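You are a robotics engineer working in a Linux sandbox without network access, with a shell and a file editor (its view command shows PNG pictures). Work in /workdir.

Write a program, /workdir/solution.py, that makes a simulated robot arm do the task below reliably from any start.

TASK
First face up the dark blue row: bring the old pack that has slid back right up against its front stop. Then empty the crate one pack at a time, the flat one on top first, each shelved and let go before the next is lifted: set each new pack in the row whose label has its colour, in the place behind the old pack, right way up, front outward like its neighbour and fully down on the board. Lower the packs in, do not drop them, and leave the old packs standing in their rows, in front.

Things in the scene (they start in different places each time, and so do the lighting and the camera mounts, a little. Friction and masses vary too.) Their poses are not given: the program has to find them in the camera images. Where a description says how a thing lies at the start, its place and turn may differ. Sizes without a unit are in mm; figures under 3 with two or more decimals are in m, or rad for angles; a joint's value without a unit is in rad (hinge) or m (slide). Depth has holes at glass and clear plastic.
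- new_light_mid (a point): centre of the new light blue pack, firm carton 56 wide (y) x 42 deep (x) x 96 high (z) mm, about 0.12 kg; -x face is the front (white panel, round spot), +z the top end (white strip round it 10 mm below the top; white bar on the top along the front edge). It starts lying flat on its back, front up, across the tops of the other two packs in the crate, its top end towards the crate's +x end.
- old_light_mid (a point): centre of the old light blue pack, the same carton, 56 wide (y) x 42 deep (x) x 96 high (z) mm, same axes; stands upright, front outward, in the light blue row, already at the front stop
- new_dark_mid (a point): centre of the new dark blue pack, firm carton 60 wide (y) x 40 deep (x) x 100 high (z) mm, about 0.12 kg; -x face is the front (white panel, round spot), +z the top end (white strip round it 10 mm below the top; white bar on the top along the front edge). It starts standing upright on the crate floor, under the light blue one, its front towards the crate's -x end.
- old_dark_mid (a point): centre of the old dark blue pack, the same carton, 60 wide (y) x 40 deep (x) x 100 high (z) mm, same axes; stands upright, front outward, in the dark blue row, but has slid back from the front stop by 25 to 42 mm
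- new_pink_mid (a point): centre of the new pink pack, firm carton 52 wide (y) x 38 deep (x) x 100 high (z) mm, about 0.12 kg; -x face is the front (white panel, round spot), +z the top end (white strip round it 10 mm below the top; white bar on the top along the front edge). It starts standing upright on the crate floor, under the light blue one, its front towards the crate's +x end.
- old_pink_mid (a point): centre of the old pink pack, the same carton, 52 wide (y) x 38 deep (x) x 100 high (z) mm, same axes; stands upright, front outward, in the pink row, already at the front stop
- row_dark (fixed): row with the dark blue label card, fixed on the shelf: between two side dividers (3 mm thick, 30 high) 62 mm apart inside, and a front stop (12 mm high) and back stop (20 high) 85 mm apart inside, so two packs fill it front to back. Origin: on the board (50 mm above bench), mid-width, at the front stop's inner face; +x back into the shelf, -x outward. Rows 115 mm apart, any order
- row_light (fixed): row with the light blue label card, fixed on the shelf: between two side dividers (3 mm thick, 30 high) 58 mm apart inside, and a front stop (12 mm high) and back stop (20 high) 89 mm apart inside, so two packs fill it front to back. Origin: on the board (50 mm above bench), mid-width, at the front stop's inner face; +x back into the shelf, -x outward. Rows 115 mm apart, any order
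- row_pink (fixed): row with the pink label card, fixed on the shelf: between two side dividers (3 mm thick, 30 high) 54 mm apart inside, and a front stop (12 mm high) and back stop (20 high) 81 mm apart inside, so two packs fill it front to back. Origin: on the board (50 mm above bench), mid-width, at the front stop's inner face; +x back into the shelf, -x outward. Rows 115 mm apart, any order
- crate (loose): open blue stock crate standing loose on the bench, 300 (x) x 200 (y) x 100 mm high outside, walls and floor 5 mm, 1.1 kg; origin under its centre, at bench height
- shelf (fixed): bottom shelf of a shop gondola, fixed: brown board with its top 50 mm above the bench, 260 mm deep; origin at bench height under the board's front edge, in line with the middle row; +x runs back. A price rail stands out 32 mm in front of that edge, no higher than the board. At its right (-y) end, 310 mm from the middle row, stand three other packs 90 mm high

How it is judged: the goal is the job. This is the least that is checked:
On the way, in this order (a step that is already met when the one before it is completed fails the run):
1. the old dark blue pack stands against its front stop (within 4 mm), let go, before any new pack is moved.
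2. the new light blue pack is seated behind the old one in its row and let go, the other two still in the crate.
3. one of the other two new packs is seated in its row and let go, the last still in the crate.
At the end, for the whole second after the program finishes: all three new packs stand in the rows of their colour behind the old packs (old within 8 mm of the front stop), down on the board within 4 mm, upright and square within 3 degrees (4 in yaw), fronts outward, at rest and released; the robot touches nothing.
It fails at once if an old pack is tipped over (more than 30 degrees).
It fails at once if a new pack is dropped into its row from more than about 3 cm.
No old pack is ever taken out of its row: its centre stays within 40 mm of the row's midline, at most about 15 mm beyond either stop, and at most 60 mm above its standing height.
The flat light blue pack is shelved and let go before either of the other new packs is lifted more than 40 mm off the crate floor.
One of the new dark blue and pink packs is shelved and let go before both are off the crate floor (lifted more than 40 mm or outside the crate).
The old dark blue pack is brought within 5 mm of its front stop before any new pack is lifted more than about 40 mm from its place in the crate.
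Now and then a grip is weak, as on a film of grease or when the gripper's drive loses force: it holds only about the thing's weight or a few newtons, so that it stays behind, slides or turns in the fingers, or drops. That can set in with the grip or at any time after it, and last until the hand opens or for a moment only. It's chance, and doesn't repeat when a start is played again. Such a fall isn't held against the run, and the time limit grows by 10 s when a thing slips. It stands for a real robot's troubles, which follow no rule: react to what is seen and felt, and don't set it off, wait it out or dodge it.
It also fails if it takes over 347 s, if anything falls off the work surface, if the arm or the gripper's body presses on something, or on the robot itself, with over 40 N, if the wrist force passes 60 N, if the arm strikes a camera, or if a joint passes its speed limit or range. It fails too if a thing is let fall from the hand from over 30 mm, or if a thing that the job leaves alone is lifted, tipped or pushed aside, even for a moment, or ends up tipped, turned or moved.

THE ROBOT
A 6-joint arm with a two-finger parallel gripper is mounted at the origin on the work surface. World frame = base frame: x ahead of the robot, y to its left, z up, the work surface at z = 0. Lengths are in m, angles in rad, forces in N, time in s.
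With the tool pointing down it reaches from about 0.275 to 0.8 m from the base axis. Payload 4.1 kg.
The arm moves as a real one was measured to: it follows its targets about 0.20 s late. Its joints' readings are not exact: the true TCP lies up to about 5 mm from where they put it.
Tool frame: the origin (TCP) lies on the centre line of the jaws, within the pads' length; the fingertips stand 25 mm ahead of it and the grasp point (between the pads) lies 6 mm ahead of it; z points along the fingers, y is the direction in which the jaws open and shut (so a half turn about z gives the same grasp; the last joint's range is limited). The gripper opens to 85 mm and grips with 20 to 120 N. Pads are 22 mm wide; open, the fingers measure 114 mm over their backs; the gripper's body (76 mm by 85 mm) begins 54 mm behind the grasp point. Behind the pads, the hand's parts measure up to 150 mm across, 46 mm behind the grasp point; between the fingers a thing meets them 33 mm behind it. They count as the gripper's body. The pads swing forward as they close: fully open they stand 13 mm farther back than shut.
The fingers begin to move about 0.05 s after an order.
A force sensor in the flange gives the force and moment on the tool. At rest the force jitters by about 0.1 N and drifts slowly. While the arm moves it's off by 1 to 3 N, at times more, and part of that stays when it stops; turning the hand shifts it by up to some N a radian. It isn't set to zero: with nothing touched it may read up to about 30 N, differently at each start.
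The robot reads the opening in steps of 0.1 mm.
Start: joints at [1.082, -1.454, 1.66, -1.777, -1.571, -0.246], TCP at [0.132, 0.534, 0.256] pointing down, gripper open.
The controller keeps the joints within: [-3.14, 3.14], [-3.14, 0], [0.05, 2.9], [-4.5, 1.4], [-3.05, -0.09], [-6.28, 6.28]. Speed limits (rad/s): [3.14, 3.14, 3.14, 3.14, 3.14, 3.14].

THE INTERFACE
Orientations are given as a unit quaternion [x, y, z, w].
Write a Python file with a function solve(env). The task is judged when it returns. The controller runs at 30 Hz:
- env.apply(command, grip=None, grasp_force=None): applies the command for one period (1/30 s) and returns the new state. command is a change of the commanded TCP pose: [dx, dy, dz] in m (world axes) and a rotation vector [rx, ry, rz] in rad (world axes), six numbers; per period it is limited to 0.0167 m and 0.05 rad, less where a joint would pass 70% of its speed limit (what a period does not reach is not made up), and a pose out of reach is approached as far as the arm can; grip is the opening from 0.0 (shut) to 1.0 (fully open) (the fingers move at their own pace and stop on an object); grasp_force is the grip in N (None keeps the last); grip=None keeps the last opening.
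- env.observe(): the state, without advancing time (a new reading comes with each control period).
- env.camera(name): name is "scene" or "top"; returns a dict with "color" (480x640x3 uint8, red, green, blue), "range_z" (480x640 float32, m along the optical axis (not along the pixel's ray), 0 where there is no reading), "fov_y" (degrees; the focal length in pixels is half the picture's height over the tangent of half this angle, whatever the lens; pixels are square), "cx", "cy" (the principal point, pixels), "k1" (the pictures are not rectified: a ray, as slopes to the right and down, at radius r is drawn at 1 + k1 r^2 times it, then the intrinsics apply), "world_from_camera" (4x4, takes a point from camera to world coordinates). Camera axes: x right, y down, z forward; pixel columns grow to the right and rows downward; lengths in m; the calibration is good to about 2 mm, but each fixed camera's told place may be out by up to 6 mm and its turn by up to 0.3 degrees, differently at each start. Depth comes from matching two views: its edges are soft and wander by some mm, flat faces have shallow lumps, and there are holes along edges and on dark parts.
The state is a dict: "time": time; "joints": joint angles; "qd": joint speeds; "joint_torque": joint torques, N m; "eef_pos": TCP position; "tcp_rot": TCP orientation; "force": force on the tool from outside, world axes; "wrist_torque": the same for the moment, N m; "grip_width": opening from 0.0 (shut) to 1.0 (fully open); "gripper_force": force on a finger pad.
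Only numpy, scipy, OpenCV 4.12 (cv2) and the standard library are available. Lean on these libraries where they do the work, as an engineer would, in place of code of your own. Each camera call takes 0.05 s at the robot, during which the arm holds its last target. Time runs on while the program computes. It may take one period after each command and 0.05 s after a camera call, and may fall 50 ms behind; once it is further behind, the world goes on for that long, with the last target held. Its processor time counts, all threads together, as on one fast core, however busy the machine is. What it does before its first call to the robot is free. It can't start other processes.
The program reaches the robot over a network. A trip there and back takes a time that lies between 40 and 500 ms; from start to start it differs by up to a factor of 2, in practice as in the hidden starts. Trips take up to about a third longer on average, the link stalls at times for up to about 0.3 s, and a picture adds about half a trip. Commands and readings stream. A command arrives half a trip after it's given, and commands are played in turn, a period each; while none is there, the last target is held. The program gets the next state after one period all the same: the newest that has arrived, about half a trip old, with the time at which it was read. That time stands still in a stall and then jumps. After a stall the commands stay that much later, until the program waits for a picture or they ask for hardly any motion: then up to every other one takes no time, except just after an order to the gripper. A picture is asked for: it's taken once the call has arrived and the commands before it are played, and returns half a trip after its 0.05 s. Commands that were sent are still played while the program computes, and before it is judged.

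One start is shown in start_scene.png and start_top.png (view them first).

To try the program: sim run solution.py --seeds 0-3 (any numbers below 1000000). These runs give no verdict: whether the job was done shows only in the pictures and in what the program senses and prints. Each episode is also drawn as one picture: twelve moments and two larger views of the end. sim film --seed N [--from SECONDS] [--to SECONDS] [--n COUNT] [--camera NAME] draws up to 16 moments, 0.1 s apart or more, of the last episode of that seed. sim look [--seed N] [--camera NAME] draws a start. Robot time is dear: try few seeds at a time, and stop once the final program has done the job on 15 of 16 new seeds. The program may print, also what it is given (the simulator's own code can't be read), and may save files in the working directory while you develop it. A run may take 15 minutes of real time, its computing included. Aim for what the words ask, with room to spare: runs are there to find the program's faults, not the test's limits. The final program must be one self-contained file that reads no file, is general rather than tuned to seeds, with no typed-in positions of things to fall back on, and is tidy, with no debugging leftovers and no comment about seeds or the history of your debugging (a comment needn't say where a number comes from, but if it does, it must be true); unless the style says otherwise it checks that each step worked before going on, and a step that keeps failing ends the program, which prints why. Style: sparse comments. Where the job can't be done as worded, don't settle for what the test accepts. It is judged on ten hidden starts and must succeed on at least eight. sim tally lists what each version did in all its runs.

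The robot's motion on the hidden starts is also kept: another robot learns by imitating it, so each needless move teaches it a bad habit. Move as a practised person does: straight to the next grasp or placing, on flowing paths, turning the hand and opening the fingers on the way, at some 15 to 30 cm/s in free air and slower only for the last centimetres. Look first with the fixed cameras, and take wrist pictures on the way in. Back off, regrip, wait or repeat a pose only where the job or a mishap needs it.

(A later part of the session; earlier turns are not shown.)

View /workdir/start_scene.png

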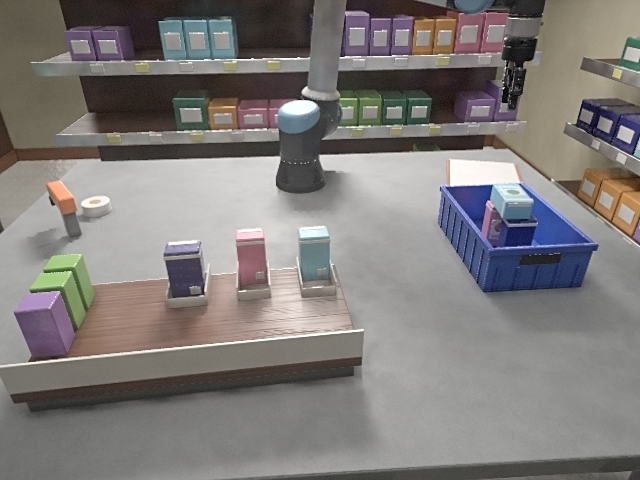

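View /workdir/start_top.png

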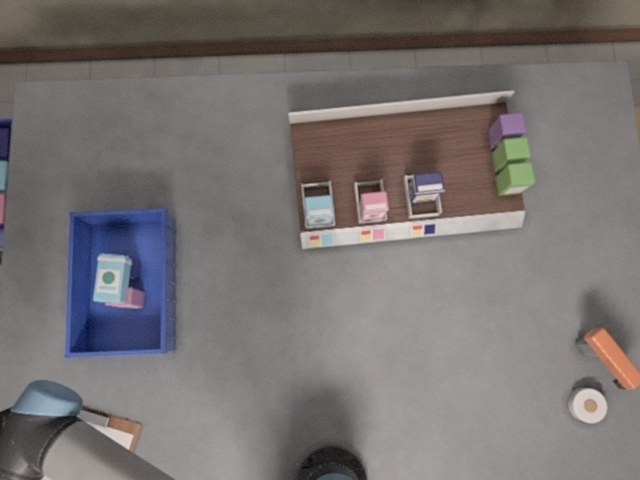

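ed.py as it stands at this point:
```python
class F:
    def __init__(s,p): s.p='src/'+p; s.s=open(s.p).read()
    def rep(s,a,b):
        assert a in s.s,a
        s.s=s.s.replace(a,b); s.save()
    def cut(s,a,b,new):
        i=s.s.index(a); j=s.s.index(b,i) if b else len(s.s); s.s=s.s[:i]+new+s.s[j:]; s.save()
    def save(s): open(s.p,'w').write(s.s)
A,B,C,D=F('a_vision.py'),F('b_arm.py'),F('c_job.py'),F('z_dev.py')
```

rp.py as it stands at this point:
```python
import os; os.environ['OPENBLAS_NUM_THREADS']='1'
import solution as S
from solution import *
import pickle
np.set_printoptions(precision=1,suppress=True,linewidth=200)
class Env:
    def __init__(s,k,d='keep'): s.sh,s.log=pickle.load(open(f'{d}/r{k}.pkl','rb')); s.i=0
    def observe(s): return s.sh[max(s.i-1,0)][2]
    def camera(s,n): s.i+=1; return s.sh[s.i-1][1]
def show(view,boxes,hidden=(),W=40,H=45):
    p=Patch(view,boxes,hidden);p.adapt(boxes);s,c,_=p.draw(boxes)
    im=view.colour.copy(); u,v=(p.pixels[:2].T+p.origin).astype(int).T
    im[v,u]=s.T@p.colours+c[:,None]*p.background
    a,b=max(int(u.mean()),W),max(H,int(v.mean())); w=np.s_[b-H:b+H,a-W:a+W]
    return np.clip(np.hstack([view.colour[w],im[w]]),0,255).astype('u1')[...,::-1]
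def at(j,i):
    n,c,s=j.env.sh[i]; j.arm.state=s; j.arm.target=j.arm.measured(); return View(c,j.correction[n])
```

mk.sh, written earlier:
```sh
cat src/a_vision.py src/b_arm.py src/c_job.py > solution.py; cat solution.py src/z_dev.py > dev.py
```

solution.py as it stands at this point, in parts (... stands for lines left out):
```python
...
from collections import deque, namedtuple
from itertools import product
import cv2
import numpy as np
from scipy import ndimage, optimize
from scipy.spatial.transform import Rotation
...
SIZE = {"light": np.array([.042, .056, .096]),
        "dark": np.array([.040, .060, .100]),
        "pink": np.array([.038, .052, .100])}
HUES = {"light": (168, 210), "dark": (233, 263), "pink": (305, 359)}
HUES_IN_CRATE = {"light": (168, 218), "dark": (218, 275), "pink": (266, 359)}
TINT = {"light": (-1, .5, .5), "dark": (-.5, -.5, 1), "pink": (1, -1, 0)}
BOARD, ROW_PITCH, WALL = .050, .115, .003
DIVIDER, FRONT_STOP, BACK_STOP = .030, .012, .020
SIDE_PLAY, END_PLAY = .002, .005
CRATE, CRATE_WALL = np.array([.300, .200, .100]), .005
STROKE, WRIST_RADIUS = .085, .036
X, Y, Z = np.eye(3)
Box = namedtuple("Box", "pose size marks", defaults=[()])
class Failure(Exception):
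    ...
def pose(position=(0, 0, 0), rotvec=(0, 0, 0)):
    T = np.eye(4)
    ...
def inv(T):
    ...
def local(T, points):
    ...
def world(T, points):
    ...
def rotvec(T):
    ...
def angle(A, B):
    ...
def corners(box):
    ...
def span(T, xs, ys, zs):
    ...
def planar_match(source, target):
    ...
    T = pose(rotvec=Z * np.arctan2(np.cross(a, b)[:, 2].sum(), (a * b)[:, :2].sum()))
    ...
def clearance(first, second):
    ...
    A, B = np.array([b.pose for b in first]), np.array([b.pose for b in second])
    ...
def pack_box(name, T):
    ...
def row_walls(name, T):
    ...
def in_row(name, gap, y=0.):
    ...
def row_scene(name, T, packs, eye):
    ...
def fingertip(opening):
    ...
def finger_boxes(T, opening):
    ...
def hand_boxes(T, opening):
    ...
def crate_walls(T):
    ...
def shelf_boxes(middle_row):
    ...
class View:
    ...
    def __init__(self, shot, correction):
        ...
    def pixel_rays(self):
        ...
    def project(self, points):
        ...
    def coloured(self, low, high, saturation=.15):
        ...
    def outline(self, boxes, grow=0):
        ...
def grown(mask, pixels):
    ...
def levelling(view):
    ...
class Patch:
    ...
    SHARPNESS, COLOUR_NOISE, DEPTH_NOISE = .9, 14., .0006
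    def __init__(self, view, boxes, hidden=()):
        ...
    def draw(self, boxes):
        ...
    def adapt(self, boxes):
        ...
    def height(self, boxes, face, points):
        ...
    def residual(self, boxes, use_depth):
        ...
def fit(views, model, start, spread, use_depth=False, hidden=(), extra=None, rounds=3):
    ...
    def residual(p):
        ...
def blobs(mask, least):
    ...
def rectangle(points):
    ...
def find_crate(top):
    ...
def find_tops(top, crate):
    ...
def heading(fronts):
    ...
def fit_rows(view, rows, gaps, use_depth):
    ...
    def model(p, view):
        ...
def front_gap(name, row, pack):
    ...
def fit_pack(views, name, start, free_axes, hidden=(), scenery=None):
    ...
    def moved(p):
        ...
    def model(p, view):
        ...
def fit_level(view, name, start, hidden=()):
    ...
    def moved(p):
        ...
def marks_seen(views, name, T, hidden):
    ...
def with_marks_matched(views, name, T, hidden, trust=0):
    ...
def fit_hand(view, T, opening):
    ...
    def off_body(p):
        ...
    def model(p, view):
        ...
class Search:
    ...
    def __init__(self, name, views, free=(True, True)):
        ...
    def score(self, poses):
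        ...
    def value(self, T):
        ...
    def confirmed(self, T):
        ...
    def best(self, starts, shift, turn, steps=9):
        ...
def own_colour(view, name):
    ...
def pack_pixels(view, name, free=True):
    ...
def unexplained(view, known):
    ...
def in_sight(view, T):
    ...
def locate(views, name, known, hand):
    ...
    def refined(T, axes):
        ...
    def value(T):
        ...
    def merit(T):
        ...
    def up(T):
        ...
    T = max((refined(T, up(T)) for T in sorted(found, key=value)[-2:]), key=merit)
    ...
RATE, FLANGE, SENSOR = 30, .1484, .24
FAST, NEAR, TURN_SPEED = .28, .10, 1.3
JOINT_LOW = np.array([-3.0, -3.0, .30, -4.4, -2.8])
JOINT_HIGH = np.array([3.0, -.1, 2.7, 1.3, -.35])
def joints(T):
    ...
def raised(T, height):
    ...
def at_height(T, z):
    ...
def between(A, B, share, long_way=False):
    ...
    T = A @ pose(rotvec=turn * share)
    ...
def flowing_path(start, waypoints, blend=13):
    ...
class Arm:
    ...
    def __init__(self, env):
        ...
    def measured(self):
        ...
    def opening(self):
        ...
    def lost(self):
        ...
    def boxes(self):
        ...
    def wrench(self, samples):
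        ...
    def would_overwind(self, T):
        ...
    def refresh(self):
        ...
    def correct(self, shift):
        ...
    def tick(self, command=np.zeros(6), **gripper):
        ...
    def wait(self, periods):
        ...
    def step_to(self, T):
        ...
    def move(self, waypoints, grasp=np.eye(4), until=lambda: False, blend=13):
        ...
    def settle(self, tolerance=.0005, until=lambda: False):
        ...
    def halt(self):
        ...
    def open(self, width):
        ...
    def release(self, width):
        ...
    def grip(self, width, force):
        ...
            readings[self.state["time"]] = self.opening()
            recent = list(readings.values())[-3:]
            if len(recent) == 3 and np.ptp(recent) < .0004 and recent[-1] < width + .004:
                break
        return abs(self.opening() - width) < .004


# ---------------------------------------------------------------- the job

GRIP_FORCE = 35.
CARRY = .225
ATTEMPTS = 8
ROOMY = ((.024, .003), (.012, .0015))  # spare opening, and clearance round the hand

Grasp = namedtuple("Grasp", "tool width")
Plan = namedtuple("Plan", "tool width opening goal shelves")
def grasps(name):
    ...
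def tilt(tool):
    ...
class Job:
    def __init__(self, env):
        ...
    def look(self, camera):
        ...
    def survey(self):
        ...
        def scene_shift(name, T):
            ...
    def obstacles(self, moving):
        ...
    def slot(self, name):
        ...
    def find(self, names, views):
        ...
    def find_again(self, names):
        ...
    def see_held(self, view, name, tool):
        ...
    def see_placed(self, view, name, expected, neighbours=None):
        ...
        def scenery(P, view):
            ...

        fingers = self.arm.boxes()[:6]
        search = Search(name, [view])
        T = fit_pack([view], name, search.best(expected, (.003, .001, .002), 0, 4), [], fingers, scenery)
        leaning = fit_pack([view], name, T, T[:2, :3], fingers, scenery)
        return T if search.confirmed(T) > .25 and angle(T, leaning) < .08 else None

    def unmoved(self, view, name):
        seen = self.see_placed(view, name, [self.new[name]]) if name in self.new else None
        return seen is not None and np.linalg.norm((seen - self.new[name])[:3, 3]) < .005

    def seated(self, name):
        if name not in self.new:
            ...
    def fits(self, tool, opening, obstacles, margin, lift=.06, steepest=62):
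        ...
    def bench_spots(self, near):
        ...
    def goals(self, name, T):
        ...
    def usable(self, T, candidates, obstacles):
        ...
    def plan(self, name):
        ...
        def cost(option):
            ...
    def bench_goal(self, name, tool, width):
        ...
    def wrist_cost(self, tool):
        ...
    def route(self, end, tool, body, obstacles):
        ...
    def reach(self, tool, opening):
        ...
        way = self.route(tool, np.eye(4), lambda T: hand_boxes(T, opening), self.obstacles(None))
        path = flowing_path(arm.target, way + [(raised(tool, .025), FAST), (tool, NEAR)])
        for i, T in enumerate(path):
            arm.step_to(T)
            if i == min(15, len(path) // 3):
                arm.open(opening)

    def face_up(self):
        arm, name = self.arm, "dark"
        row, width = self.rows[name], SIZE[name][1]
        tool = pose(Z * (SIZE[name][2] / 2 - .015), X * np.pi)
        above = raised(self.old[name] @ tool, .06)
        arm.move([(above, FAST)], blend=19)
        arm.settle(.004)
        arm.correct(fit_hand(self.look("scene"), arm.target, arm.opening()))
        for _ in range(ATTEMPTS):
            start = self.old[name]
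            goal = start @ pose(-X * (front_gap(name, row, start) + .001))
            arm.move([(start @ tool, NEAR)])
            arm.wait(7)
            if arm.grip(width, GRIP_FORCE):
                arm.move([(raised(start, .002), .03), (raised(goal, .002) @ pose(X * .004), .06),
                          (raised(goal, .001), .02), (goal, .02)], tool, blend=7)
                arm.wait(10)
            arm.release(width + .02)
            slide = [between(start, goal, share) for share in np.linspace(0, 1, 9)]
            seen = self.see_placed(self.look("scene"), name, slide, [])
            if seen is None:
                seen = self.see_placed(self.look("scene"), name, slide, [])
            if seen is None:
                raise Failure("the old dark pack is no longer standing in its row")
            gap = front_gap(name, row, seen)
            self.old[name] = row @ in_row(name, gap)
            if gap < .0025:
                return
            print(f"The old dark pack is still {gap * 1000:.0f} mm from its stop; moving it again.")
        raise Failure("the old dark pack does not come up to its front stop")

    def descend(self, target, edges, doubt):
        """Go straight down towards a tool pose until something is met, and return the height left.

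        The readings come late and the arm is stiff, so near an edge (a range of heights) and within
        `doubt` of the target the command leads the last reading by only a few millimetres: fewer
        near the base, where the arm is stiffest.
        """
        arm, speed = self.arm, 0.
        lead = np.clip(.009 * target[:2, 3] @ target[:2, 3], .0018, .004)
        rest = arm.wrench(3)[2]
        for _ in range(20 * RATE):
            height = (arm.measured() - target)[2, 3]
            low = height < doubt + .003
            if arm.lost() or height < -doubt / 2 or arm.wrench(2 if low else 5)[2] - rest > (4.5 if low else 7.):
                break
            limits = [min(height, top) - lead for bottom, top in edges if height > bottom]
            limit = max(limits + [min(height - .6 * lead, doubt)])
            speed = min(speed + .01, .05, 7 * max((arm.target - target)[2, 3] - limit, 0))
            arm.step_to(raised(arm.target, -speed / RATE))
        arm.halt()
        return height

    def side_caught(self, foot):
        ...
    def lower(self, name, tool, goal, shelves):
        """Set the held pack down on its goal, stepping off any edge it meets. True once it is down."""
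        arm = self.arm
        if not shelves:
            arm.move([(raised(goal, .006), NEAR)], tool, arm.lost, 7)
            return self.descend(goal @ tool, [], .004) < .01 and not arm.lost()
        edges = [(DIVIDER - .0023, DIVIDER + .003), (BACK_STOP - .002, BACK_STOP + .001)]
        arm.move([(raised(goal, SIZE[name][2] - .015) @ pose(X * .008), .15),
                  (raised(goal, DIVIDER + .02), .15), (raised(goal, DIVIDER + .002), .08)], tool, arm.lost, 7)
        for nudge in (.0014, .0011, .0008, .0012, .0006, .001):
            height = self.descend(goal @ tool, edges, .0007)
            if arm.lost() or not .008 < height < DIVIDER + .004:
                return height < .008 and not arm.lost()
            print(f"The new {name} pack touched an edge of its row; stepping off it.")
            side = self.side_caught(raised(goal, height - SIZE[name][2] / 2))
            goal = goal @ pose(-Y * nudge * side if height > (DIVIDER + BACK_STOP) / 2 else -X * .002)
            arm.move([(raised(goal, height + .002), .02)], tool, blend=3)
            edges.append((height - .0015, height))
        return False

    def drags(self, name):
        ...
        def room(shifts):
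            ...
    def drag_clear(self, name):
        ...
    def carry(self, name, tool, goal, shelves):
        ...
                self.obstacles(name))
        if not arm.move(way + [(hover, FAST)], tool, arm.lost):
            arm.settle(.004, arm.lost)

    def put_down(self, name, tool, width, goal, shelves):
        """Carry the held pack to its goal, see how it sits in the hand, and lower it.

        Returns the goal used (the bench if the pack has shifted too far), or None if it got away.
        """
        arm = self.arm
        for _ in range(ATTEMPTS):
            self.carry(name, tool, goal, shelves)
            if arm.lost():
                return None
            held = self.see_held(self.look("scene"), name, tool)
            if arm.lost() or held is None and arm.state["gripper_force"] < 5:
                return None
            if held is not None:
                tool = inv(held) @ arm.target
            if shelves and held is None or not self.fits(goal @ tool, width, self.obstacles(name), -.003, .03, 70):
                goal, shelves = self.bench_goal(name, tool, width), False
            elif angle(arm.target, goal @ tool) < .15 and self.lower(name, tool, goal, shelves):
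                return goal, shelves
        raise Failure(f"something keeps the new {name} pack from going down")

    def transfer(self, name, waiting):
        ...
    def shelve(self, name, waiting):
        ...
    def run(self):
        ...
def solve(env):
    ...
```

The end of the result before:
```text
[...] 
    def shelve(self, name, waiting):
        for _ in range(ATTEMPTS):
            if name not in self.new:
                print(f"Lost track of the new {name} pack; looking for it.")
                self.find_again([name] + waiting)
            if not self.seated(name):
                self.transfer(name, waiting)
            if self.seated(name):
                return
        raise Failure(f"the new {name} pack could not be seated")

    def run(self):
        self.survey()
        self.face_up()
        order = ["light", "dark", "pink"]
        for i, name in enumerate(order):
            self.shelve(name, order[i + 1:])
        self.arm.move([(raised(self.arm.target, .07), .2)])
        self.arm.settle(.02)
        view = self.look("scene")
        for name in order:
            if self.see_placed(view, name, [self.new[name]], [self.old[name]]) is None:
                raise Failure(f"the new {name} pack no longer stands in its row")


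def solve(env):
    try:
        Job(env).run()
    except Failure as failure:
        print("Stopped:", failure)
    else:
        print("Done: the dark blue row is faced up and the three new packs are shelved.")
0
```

```bash
cd /workdir; python3 - <<'E'
from ed import *
A.rep("> .2 else","> .13 else")
C.rep('''        near the base, where the arm is stiffest.
''','''        near the base, where the arm is stiffest. The same holds while a slight drag is felt, for a
        weakly held pack may be standing on an edge and sliding up the fingers.
''')
C.rep("        rest = arm.wrench(3)[2]\n","        rest = arm.wrench(3)[2]\n        clear = max([top - .002 for _, top in edges] + [doubt + .004])\n")
C.cut("            low = height < doubt + .003","            speed = min(speed",'''            low = height < doubt + .003
            if arm.lost() or height < -doubt / 2 or arm.wrench(2 if low else 5)[2] - rest > (4.5 if low else 7.):
                break
            if height > clear:
                free = arm.wrench(8)[2]
            limits = [min(height, top) - lead for bottom, top in edges if height > bottom]
            if arm.wrench(8)[2] - free > 1.2:
                limits.append(height - lead)
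            limit = max(limits + [min(height - .6 * lead, doubt)])
''')
C.rep("        rest = arm.wrench(3)[2]\n","        rest = free = arm.wrench(3)[2]\n")
C.cut("            if arm.lost() or not .008 <","            print(f\"The new {name} pack touched",'''            on_divider = abs(height - DIVIDER) < .004
            on_stop = abs(height - BACK_STOP) < .003 and not met_stop
            if arm.lost() or not (on_divider or on_stop):
                return height < .008 and not arm.lost()
            met_stop = met_stop or on_stop
''')
C.rep("if height > (DIVIDER + BACK_STOP) / 2 else","if on_divider else")
C.rep("        for nudge in (.0014","        met_stop = False\n        for nudge in (.0014")
C.rep("# ---------------------------------------------------------------- the job","# ---------------------------------------------------------------- the job")
C.rep("Returns the goal used (the bench if the pack has shifted too far), or None if it got away.","Returns (goal, shelves), a place on the bench if the pack has shifted too far; None if it got away.")
E
sh mk.sh; sim run solution.py --seeds 100-107 | sed 's/(forces smo.*limit)//' | grep -v printed:
```

```text
seed 100: ran (69.2 s, 3.48 s of it while the program computed)
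  peaks : {'wrist_N': 14.63, 'joint_speed': 0.41}
    Lost track of the new light pack; looking for it.
    Done: the dark blue row is faced up and the three new packs are shelved.
seed 101: ran (68.95 s, 2.77 s of it while the program computed)
  peaks : {'wrist_N': 25.49, 'joint_speed': 0.48}
    The new dark pack touched an edge of its row; stepping off it.
    Done: the dark blue row is faced up and the three new packs are shelved.
seed 102: ran (68.73 s, 2.62 s of it while the program computed)
  peaks : {'wrist_N': 25.71, 'joint_speed': 0.32}
    The new dark pack touched an edge of its row; stepping off it.
    Done: the dark blue row is faced up and the three new packs are shelved.
seed 103: ran (36.82 s, 1.23 s of it while the program computed)
  peaks : {'wrist_N': 9.2, 'joint_speed': 0.19}
    The old dark pack is still 4 mm from its stop; moving it again.
    The old dark pack is still 3 mm from its stop; moving it again.
    The old dark pack is still 3 mm from its stop; moving it again.
    The old dark pack is still 3 mm from its stop; moving it again.
    The old dark pack is still 4 mm from its stop; moving it again.
    The old dark pack is still 4 mm from its stop; moving it again.
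    The old dark pack is still 3 mm from its stop; moving it again.
    The old dark pack is still 3 mm from its stop; moving it again.
    Stopped: the old dark pack does not come up to its front stop
seed 104: ran (58.72 s, 2.66 s of it while the program computed)
  peaks : {'wrist_N': 26.16, 'joint_speed': 0.35}
    The new dark pack touched an edge of its row; stepping off it.
    Done: the dark blue row is faced up and the three new packs are shelved.
seed 105: ran (62.49 s, 2.7 s of it while the program computed)
  peaks : {'wrist_N': 20.95, 'joint_speed': 0.6}
    Done: the dark blue row is faced up and the three new packs are shelved.
seed 106: ran (66.85 s, 3.13 s of it while the program computed)
  peaks : {'wrist_N': 20.63, 'joint_speed': 0.34}
    Done: the dark blue row is faced up and the three new packs are shelved.
seed 107: ran (63.82 s, 3.03 s of it while the program computed)
  peaks : {'wrist_N': 22.05, 'joint_speed': 0.38}
    The new light pack touched an edge of its row; stepping off it.
    The new light pack touched an edge of its row; stepping off it.
    The new light pack touched an edge of its row; stepping off it.
    Done: the dark blue row is faced up and the three new packs are shelved.
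seed 100 drawn, picture: /workdir/pics/film_63_100.png
seed 101 drawn, picture: /workdir/pics/film_63_101.png
seed 102 drawn, picture: /workdir/pics/film_63_102.png
seed 103 drawn, picture: /workdir/pics/film_63_103.png
seed 104 drawn, picture: /workdir/pics/film_63_104.png
seed 105 drawn, picture: /workdir/pics/film_63_105.png
seed 106 drawn, picture: /workdir/pics/film_63_106.png
seed 107 drawn, picture: /workdir/pics/film_63_107.png
8 run
```

```bash
cd /workdir; mkdir -p k7; mv data/r* k7/; cp dev.py probe.py; cat >> probe.py <<'E'
ATTEMPTS=2
def _run(s): s.survey(); s.face_up()
Job.run=_run
E
sim run probe.py --seeds 103 | tail -12; mv data/r* k7/; cat > t10.py <<'E'
from rp import *
import glob,sys
from multiprocessing import Pool
def one(f):
    d,k=f[:-4].split('/r');G=[];o=fit_rows
    def fr(*a):
        r=o(*a);G.append(r);return r
    S.fit_rows=fr
    j=Job(Env(k,d));j.survey();row=j.rows['dark'];st=j.old['dark'];v=at(j,3)
    T=j.see_placed(v,'dark',[between(st,row@in_row('dark',0),s) for s in np.linspace(0,1,9)],[])
    r2,g2=o(v,j.rows,{n:0 for n in SIZE},True)
    res=[]
    for rows,_ in G:
        A=np.array([r[:3,3] for r in rows.values()]);B=np.outer(np.argsort(np.argsort(A[:,1])),Y)*.115;res.append((A-world(planar_match(B,A),B))[:,0]*1e3)
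    return f"{k} top {np.array(list(G[0][1].values()))*1e3} scene {np.array(list(G[1][1].values()))*1e3} after {front_gap('dark',row,T)*1e3:.1f} refit {g2['dark']*1e3:.1f} {local(row,r2['dark'][:3,3])*1e3} res {res[0]} {res[1]}"
print('\n'.join(Pool(4).map(one,sorted(glob.glob('k[4567]/*.pkl'),key=os.path.getmtime))))
E
python3 t10.py
```

```text
    1.6 survey (array([342.7, 372.7]), {'light': (array([ 639.2, -144.7]), 1.6), 'dark': (array([631. , -30.6]), 42.4), 'pink': (array([ 645.5, -259.8]), 1.5)})
    6.4 correct [ 2.4 -4.9  1. ]
    8.6 grip True -0.6 Fmax[1.1 1.4 2.8] end[0.  0.3 2.3]
    11.3 see_placed [ 3.3 -1.3 -0.5]mm [ 0.  0. -0.]deg
    The old dark pack is still 3 mm from its stop; moving it again.
    12.7 grip True -0.7 Fmax[ 6.1  1.1 28.6] end[ 0.2 -0.2  1.2]
    14.7 see_placed [ 3.  -1.4 -0.3]mm [ 0.  0. -0.]deg
    The old dark pack is still 3 mm from its stop; moving it again.
    Stopped: the old dark pack does not come up to its front stop
    rec 302589
seed 103 drawn, picture: /workdir/pics/film_64_103.png
1 run
291919 top [ 0.2 36.8  1.6] scene [ 1.5 33.7  2.2] after 0.2 refit 0.4 [-0.2  0.1  0.3] res [ 0.8 -1.5  0.7] [-0.  0. -0.]
319086 top [-0.5 28.7  0.7] scene [ 1.  26.5 -1.8] after -1.3 refit -0.4 [-0.9 -0.3 -0.3] res [-0.1  0.1 -0. ] [-0.1  0.3 -0.2]
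278762 top [ 2.  36.8  2.2] scene [ 0.9 36.   1.8] after 0.4 refit 0.6 [-0.1 -0.  -0.1] res [ 0. -0.  0.] [ 0.4 -0.1 -0.3]
313919 top [ 0.  35.7 -0.2] scene [ 0.8 34.7  1.3] after 0.8 refit 1.3 [-0.6  0.   0.5] res [ 0.1 -0.2  0.1] [-0.3  0.6 -0.3]
292332 top [ 1.1 37.5  1.3] scene [-0.1 36.2  1.1] after -2.0 refit -0.9 [-1.  -0.3 -0.4] res [-0.1  0.1  0.1] [ 0.1 -0.1 -0. ]
318772 top [ 0.8 28.5  1.6] scene [ 1.1 28.   1. ] after 0.9 refit 0.7 [ 0.1  0.  -0.1] res [-0.2  0.3 -0.1] [-0.   0.1 -0.1]
313121 top [ 4.3 41.1  2.4] scene [ 1.7 41.4  1.8] after 0.7 refit 0.9 [-0.2  0.1 -0.1] res [-1.   2.  -0.9] [-0.1  0.1 -0. ]
316253 top [ 1.4 39.6  0.7] scene [ 2.2 39.   1.1] after 0.8 refit 1.1 [-0.3  0.2  0.2] res [-0.1  0.1  0. ] [ 0.1 -0.  -0. ]
301554 top [ 2.3 41.8  1.9] scene [ 1.9 40.3  1.3] after 8.7 refit 9.2 [-0.4  0.6 -0.3] res [-0.1 -0.1  0.2] [-0.1 -0.1  0.2]
288927 top [ 0.7 39.1  0.8] scene [ 0.4 38.8  0.7] after 0.3 refit -0.2 [ 0.5 -0.1 -0.2] res [ 0.2  0.2 -0.4] [-0.  -0.1  0.1]
292876 top [ 0.2 29.1  0.9] scene [ 0.8 27.3  1.1] after -0.2 refit 0.0 [-0.2  0.   0. ] res [ 0.  0. -0.] [ 0.1  0.1 -0.2]
289384 top [ 2.  35.4  1.7] scene [ 2.1 34.1  1.7] after 0.6 refit 1.0 [-0.4  0.2 -0.2] res [-0.1  0.2 -0.1] [-0.3  0.6 -0.4]
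292876 top [ 0.2 29.1  0.9] scene [ 0.8 27.3  1.1] after -0.2 refit -0.0 [-0.2  0.   0.1] res [ 0.  0. -0.] [ 0.1  0.1 -0.2]
314340 top [ 0.  24.8  0.4] scene [-0.6 25.   1.8] after 0.3 refit 1.2 [-0.9 -0.3 -0.1] res [-0.1  0.3 -0.1] [-0.   0.1 -0. ]
319978 top [ 0.9 35.2  0.8] scene [ 1.7 36.6  1.9] after 1.6 refit 1.1 [ 0.4 -0.4 -0.3] res [-0. -0.  0.] [-0.3 -0.3  0.5]
315539 top [ 0.7 32.1  1.3] scene [ 0.3 32.5  1.9] after 0.0 refit -0.0 [0.1 0.4 0.4] res [ 0.2  0.3 -0.5] [ 0.2  0.1 -0.2]
304712 top [ 2.8 38.   1.7] scene [ 1.3 37.   1.8] after 0.9 refit 0.5 [ 0.4  0.3 -0.1] res [ 0.  -0.1  0.1] [ 0.   0.  -0.1]
313805 top [ 3.8 35.6  2. ] scene [ 1.2 28.5  1.4] after 1.3 refit 1.4 [-0.  -0.3 -0. ] res [ 1.  -0.5 -0.5] [-0.1  0.2 -0.1]
286468 top [ 2.  32.3  2.7] scene [ 0.9 31.7  2. ] after 0.7 refit 0.5 [0.2 0.1 0.4] res [-0.2  0.4 -0.2] [-0.  0. -0.]
303981 top [ 0.8 31.   0.9] scene [ 2.6 30.   3. ] after -0.9 refit -0.6 [-0.3 -0.2 -0.4] res [-0.1  0.   0. ] [-0.6  0.3  0.3]
302589 top [ 1.6 41.   2.1] scene [ 1.6 42.4  1.5] after 3.3 refit 2.2 [ 1.   0.1 -0.3] res [ 0.3 -0.1 -0.2] [ 0.6 -0.3 -0.3]
```

```bash
cd /workdir; python3 - <<'E'
from ed import *
C.cut("    def face_up(","    def descend(",'''    def face_up(self):
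        arm, name = self.arm, "dark"
        width = SIZE[name][1]
        tool = pose(Z * (SIZE[name][2] / 2 - .015), X * np.pi)
        arm.move([(raised(self.old[name] @ tool, .06), FAST)], blend=19)
        arm.settle(.004)
        arm.correct(fit_hand(self.look("scene"), arm.target, arm.opening()))
        for attempt in range(ATTEMPTS):
            row, start, resistance = self.rows[name], self.old[name], 0.
            goal = start @ pose(-X * (front_gap(name, row, start) + .001))
            arm.move([(start @ tool, NEAR)])
            arm.wait(7)
            if arm.grip(width, GRIP_FORCE):
                rest = arm.wrench(3)
                arm.move([(raised(start, .002), .03), (raised(goal, .002) @ pose(X * .004), .06),
                          (raised(goal, .001), .02), (goal, .02)], tool, blend=7)
                arm.wait(10)
                if attempt:
                    arm.settle(.001)
                    resistance = (arm.wrench(3) - rest)[:3] @ row[:3, 0]
            arm.release(width + .02)
            gap = self.see_faced_up(name, [between(start, goal, share) for share in np.linspace(0, 1, 9)])
            if gap < (.005 if resistance > 2.5 else .0028):
                return
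            print(f"The old dark pack is still {gap * 1000:.0f} mm from its stop; moving it again.")
        raise Failure("the old dark pack does not come up to its front stop")

''')
C.rep("    def unmoved(",'''    def see_faced_up(self, name, expected):
        """The gap left in front of a moved old pack. Its row shows better now, so the rows are fitted anew."""
        for _ in range(2):
            view = self.look("scene")
            seen = self.see_placed(view, name, expected, [])
            if seen is not None:
                break
        else:
            raise Failure(f"the old {name} pack is no longer standing in its row")
        self.old[name] = seen
        rows, gaps = fit_rows(view, self.rows, {n: front_gap(n, self.rows[n], self.old[n]) for n in SIZE}, True)
        for n in SIZE:
            share = 1. if n == name else .5
            self.old[n] = between(self.old[n], rows[n] @ in_row(n, gaps[n]), share)
            self.rows[n] = between(self.rows[n], rows[n], share)
        return gaps[name]

    def unmoved(''')
E
sh mk.sh; sim run solution.py --seeds 103 | sed 's/(forces smo.*limit)//' | grep -v printed:; sim run solution.py --seeds 200-207 | sed 's/(forces smo.*limit)//' | grep -v -e printed: -e drawn
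```

```text
seed 103: ran (62.86 s, 2.92 s of it while the program computed)
  peaks : {'wrist_N': 16.55, 'joint_speed': 0.55}
    Done: the dark blue row is faced up and the three new packs are shelved.
seed 103 drawn, picture: /workdir/pics/film_65_103.png
1 run
seed 200: ran (59.65 s, 2.75 s of it while the program computed)
  peaks : {'wrist_N': 24.58, 'joint_speed': 0.58}
    Done: the dark blue row is faced up and the three new packs are shelved.
seed 201: ran (56.45 s, 2.92 s of it while the program computed)
  peaks : {'wrist_N': 17.72, 'joint_speed': 0.37}
    Done: the dark blue row is faced up and the three new packs are shelved.
seed 202: ran (58.58 s, 2.91 s of it while the program computed)
  peaks : {'wrist_N': 16.07, 'joint_speed': 0.5}
    Done: the dark blue row is faced up and the three new packs are shelved.
seed 203: ran (69.78 s, 2.89 s of it while the program computed)
  peaks : {'wrist_N': 18.11, 'joint_speed': 0.52}
    The new light pack touched an edge of its row; stepping off it.
    Done: the dark blue row is faced up and the three new packs are shelved.
seed 204: ran (65.59 s, 2.77 s of it while the program computed)
  peaks : {'wrist_N': 17.64, 'joint_speed': 0.52}
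    Done: the dark blue row is faced up and the three new packs are shelved.
seed 205: ran (64.46 s, 2.88 s of it while the program computed)
  peaks : {'wrist_N': 17.75, 'joint_speed': 0.52}
    Done: the dark blue row is faced up and the three new packs are shelved.
seed 206: ran (57.19 s, 2.78 s of it while the program computed)
  peaks : {'wrist_N': 11.58, 'joint_speed': 0.38}
    Done: the dark blue row is faced up and the three new packs are shelved.
seed 207: ran (73.03 s, 3.85 s of it while the program computed)
  peaks : {'wrist_N': 19.6, 'joint_speed': 0.49}
    The old dark pack is still 5 mm from its stop; moving it again.
    Lost track of the new dark pack; looking for it.
    Done: the dark blue row is faced up and the three new packs are shelved.
8 run
```

```bash
cd /workdir; sim run solution.py --seeds 208-215 | sed 's/(forces smo.*limit)//' | grep -v -e printed: -e drawn; python3 - <<'E'
import cv2,glob,os,numpy as np
ims=[]
for s in range(200,216):
    im=cv2.imread(max(glob.glob(f'pics/film_*_{s}.png'),key=os.path.getmtime))[675+150:675+340,600:980].copy();cv2.putText(im,str(s),(5,15),0,.5,(0,255,255));ims.append(im)
cv2.imwrite('o.png',cv2.resize(np.vstack([np.hstack(ims[i:i+4]) for i in range(0,16,4)]),None,fx=1.3,fy=1.3,interpolation=cv2.INTER_CUBIC))
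E
```

View /workdir/o.png

```text
seed 208: ran (58.55 s, 2.91 s of it while the program computed)
  peaks : {'wrist_N': 20.15, 'joint_speed': 0.58}
    Done: the dark blue row is faced up and the three new packs are shelved.
seed 209: ran (57.41 s, 3.0 s of it while the program computed)
  peaks : {'wrist_N': 27.58, 'joint_speed': 0.55}
    The new pink pack touched an edge of its row; stepping off it.
    Done: the dark blue row is faced up and the three new packs are shelved.
seed 210: ran (68.99 s, 4.05 s of it while the program computed)
  peaks : {'wrist_N': 14.32, 'joint_speed': 0.33}
    Lost track of the new dark pack; looking for it.
    Done: the dark blue row is faced up and the three new packs are shelved.
seed 211: ran (66.31 s, 2.83 s of it while the program computed)
  peaks : {'wrist_N': 19.89, 'joint_speed': 0.53}
    Done: the dark blue row is faced up and the three new packs are shelved.
seed 212: ran (62.33 s, 2.92 s of it while the program computed)
  peaks : {'wrist_N': 19.1, 'joint_speed': 0.35}
    Done: the dark blue row is faced up and the three new packs are shelved.
seed 213: ran (72.93 s, 3.23 s of it while the program computed)
  peaks : {'wrist_N': 15.32, 'joint_speed': 0.57}
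    Set the new light pack on the bench for a better grasp.
    Done: the dark blue row is faced up and the three new packs are shelved.
seed 214: ran (67.83 s, 2.83 s of it while the program computed)
  peaks : {'wrist_N': 21.25, 'joint_speed': 0.5}
    The new light pack touched an edge of its row; stepping off it.
    The new light pack touched an edge of its row; stepping off it.
    Done: the dark blue row is faced up and the three new packs are shelved.
seed 215: ran (64.77 s, 2.97 s of it while the program computed)
  peaks : {'wrist_N': 25.35, 'joint_speed': 0.51}
    The new pink pack touched an edge of its row; stepping off it.
    Done: the dark blue row is faced up and the three new packs are shelved.
8 run
```

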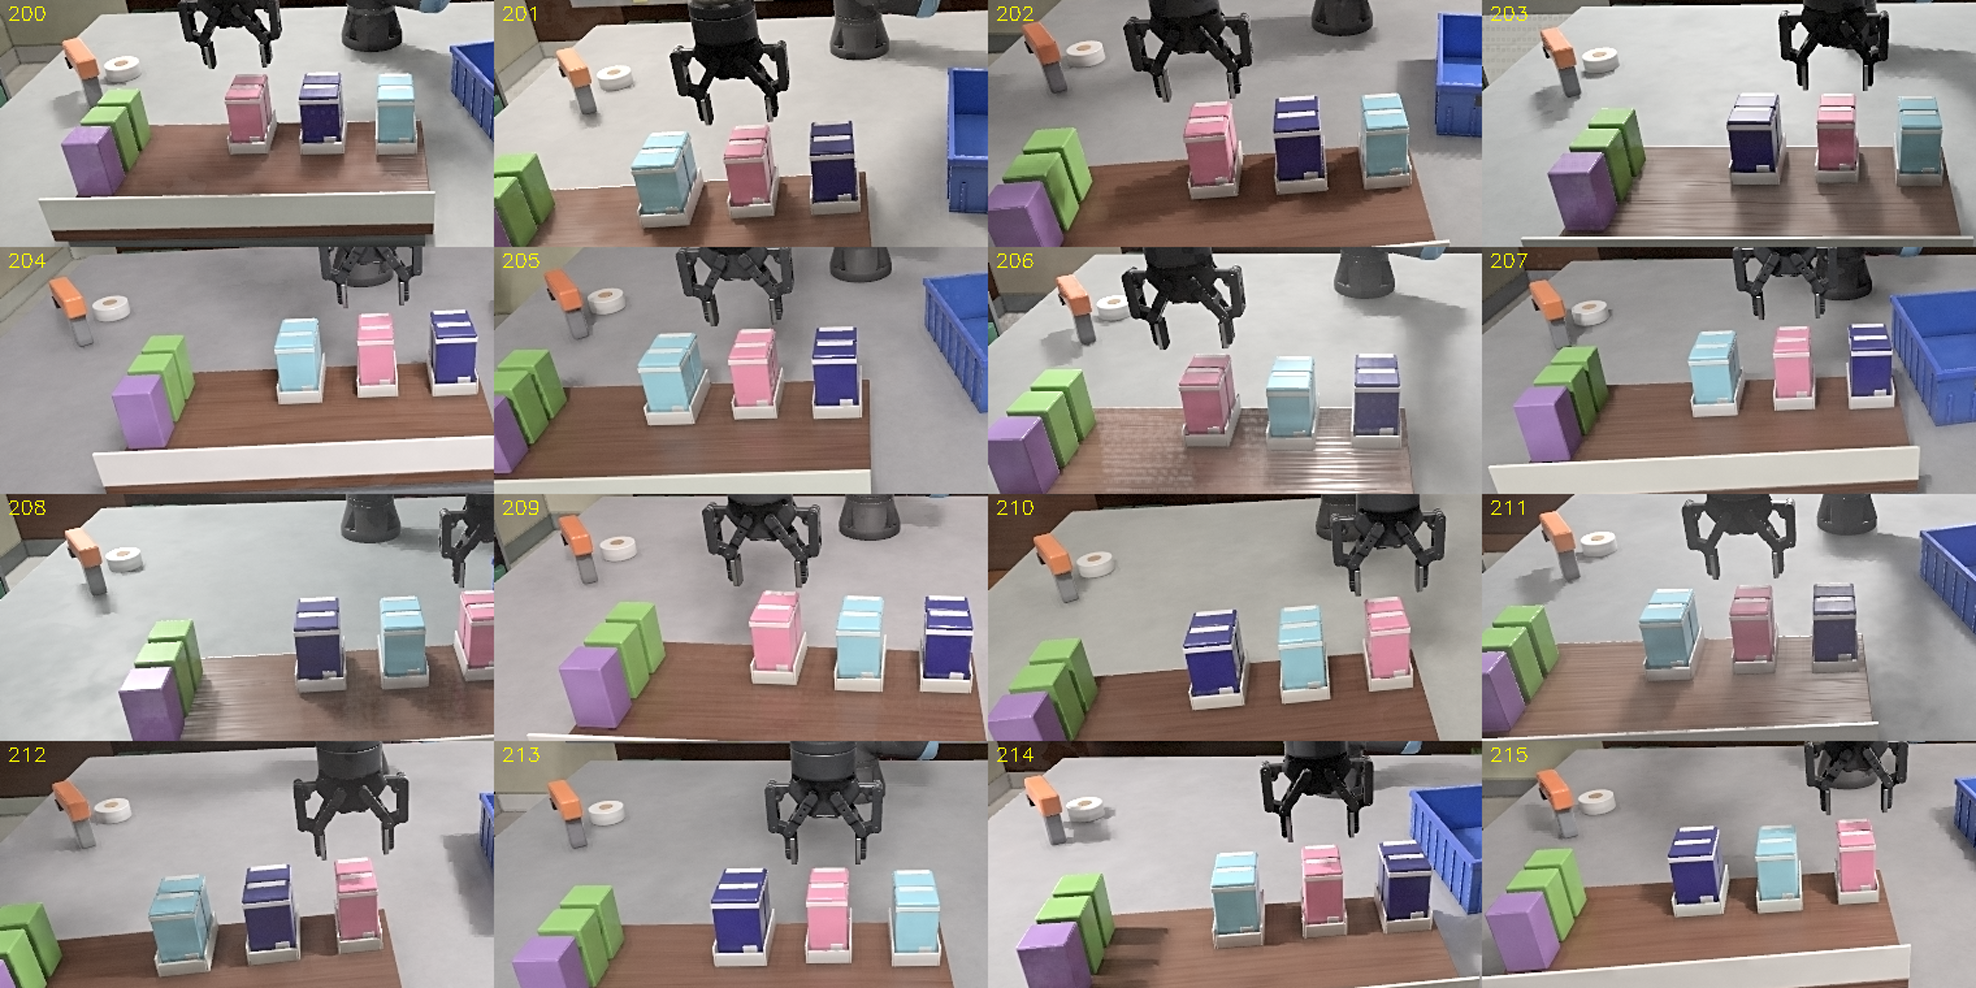

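```bash
cd /workdir; sim film --seed 207 --from 32 --to 43 --n 12; sim film --seed 210 --from 29 --to 40 --n 12; python3 - <<'E'
import cv2,glob,os,numpy as np,re
cv2.imwrite('o.png',np.vstack([cv2.imread(max(glob.glob(f'pics/part_*_{s}.png'),key=os.path.getmtime)) for s in (207,210)]))
s=open('solution.py').read()
print('unused:',[n for n in re.findall(r'def (\w+)',s)+re.findall(r'\b([A-Z_]{3,})\b',s) if len(re.findall(r'\b'+n+r'\b',s))<2], re.findall(r'seed|pickle|debug',s), s.count('\n'))
E
sim tally | tail -5
```

View /workdir/o.png

```text
picture: /workdir/pics/part_2_207.png
picture: /workdir/pics/part_3_210.png
unused: ['MORPH_ELLIPSE', 'CC_STAT_AREA', 'MORPH_OPEN'] [] 1310
version 15, drop.py: 3 runs, on seeds 17,19-20; peak wrist force 30 N, highest fall 110 mm, largest shift of a thing to be left alone 0 mm
version 16, drop.py: 4 runs, on seeds 21-24; peak wrist force 60 N, highest fall 77 mm, largest shift of a thing to be left alone 0 mm
version 17, solution.py: 8 runs, on seeds 100-107; peak wrist force 26 N, highest fall 0 mm, largest shift of a thing to be left alone 0 mm
version 18, probe.py: 1 runs, on seeds 103; peak wrist force 9 N, highest fall 0 mm, largest shift of a thing to be left alone 0 mm
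version 19, solution.py as it stands: 17 runs, on seeds 103,200-215; peak wrist force 28 N, highest fall 12 mm, largest shift of a thing to be left alone 0 mm
```

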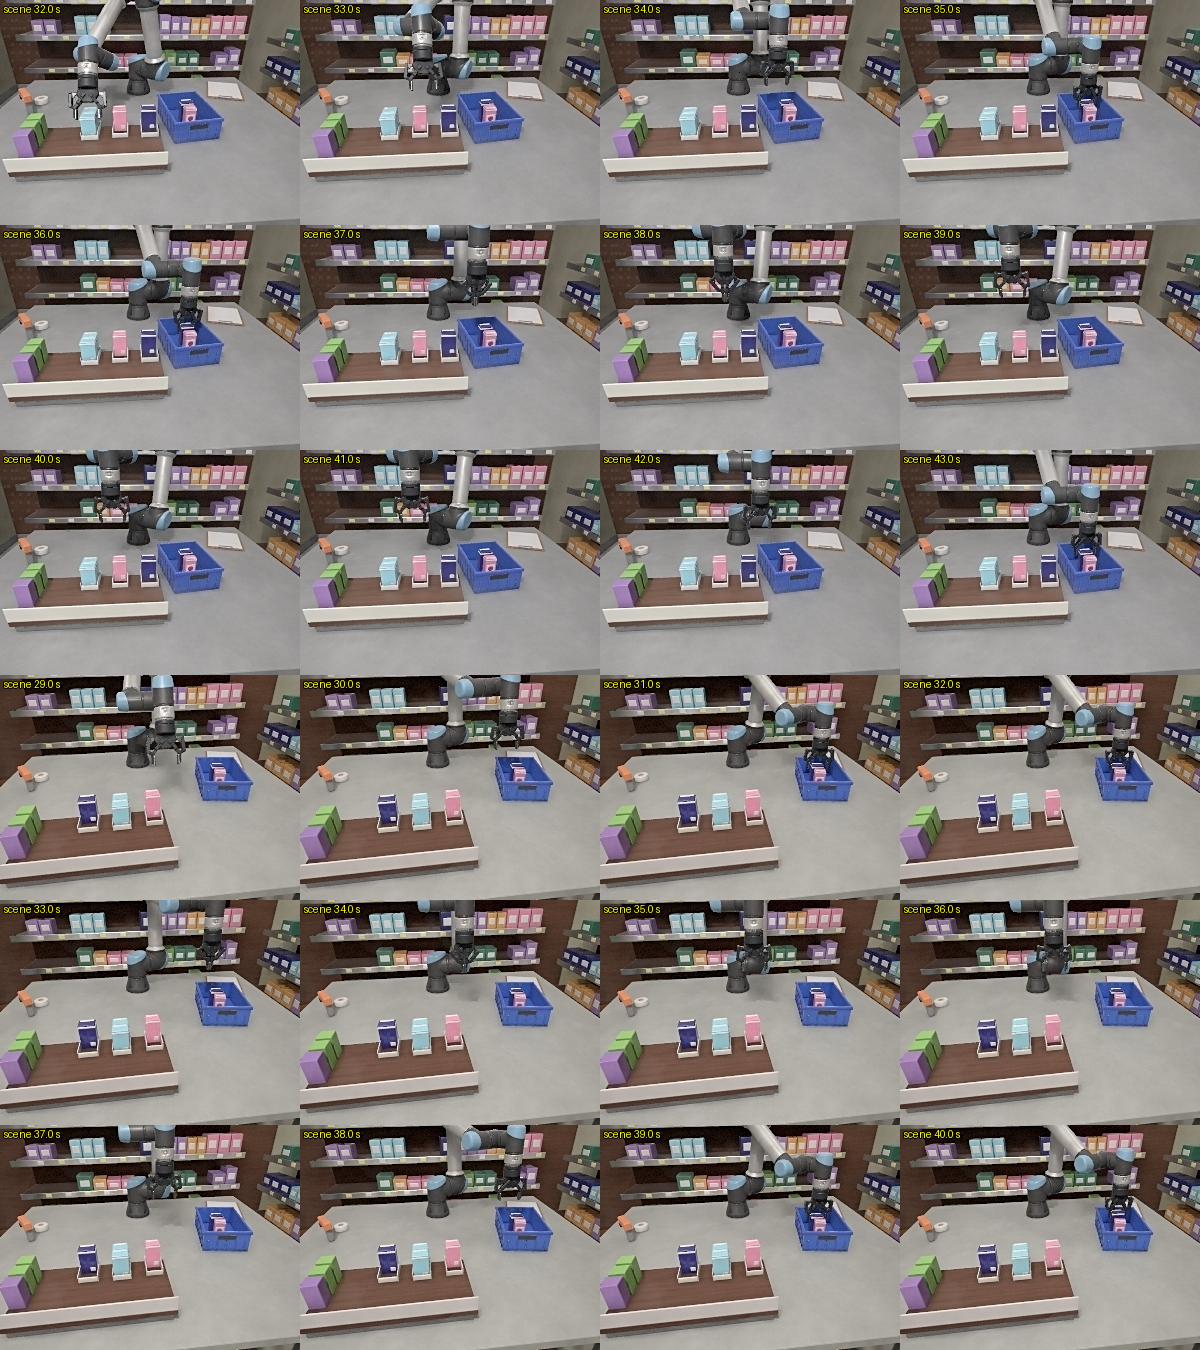

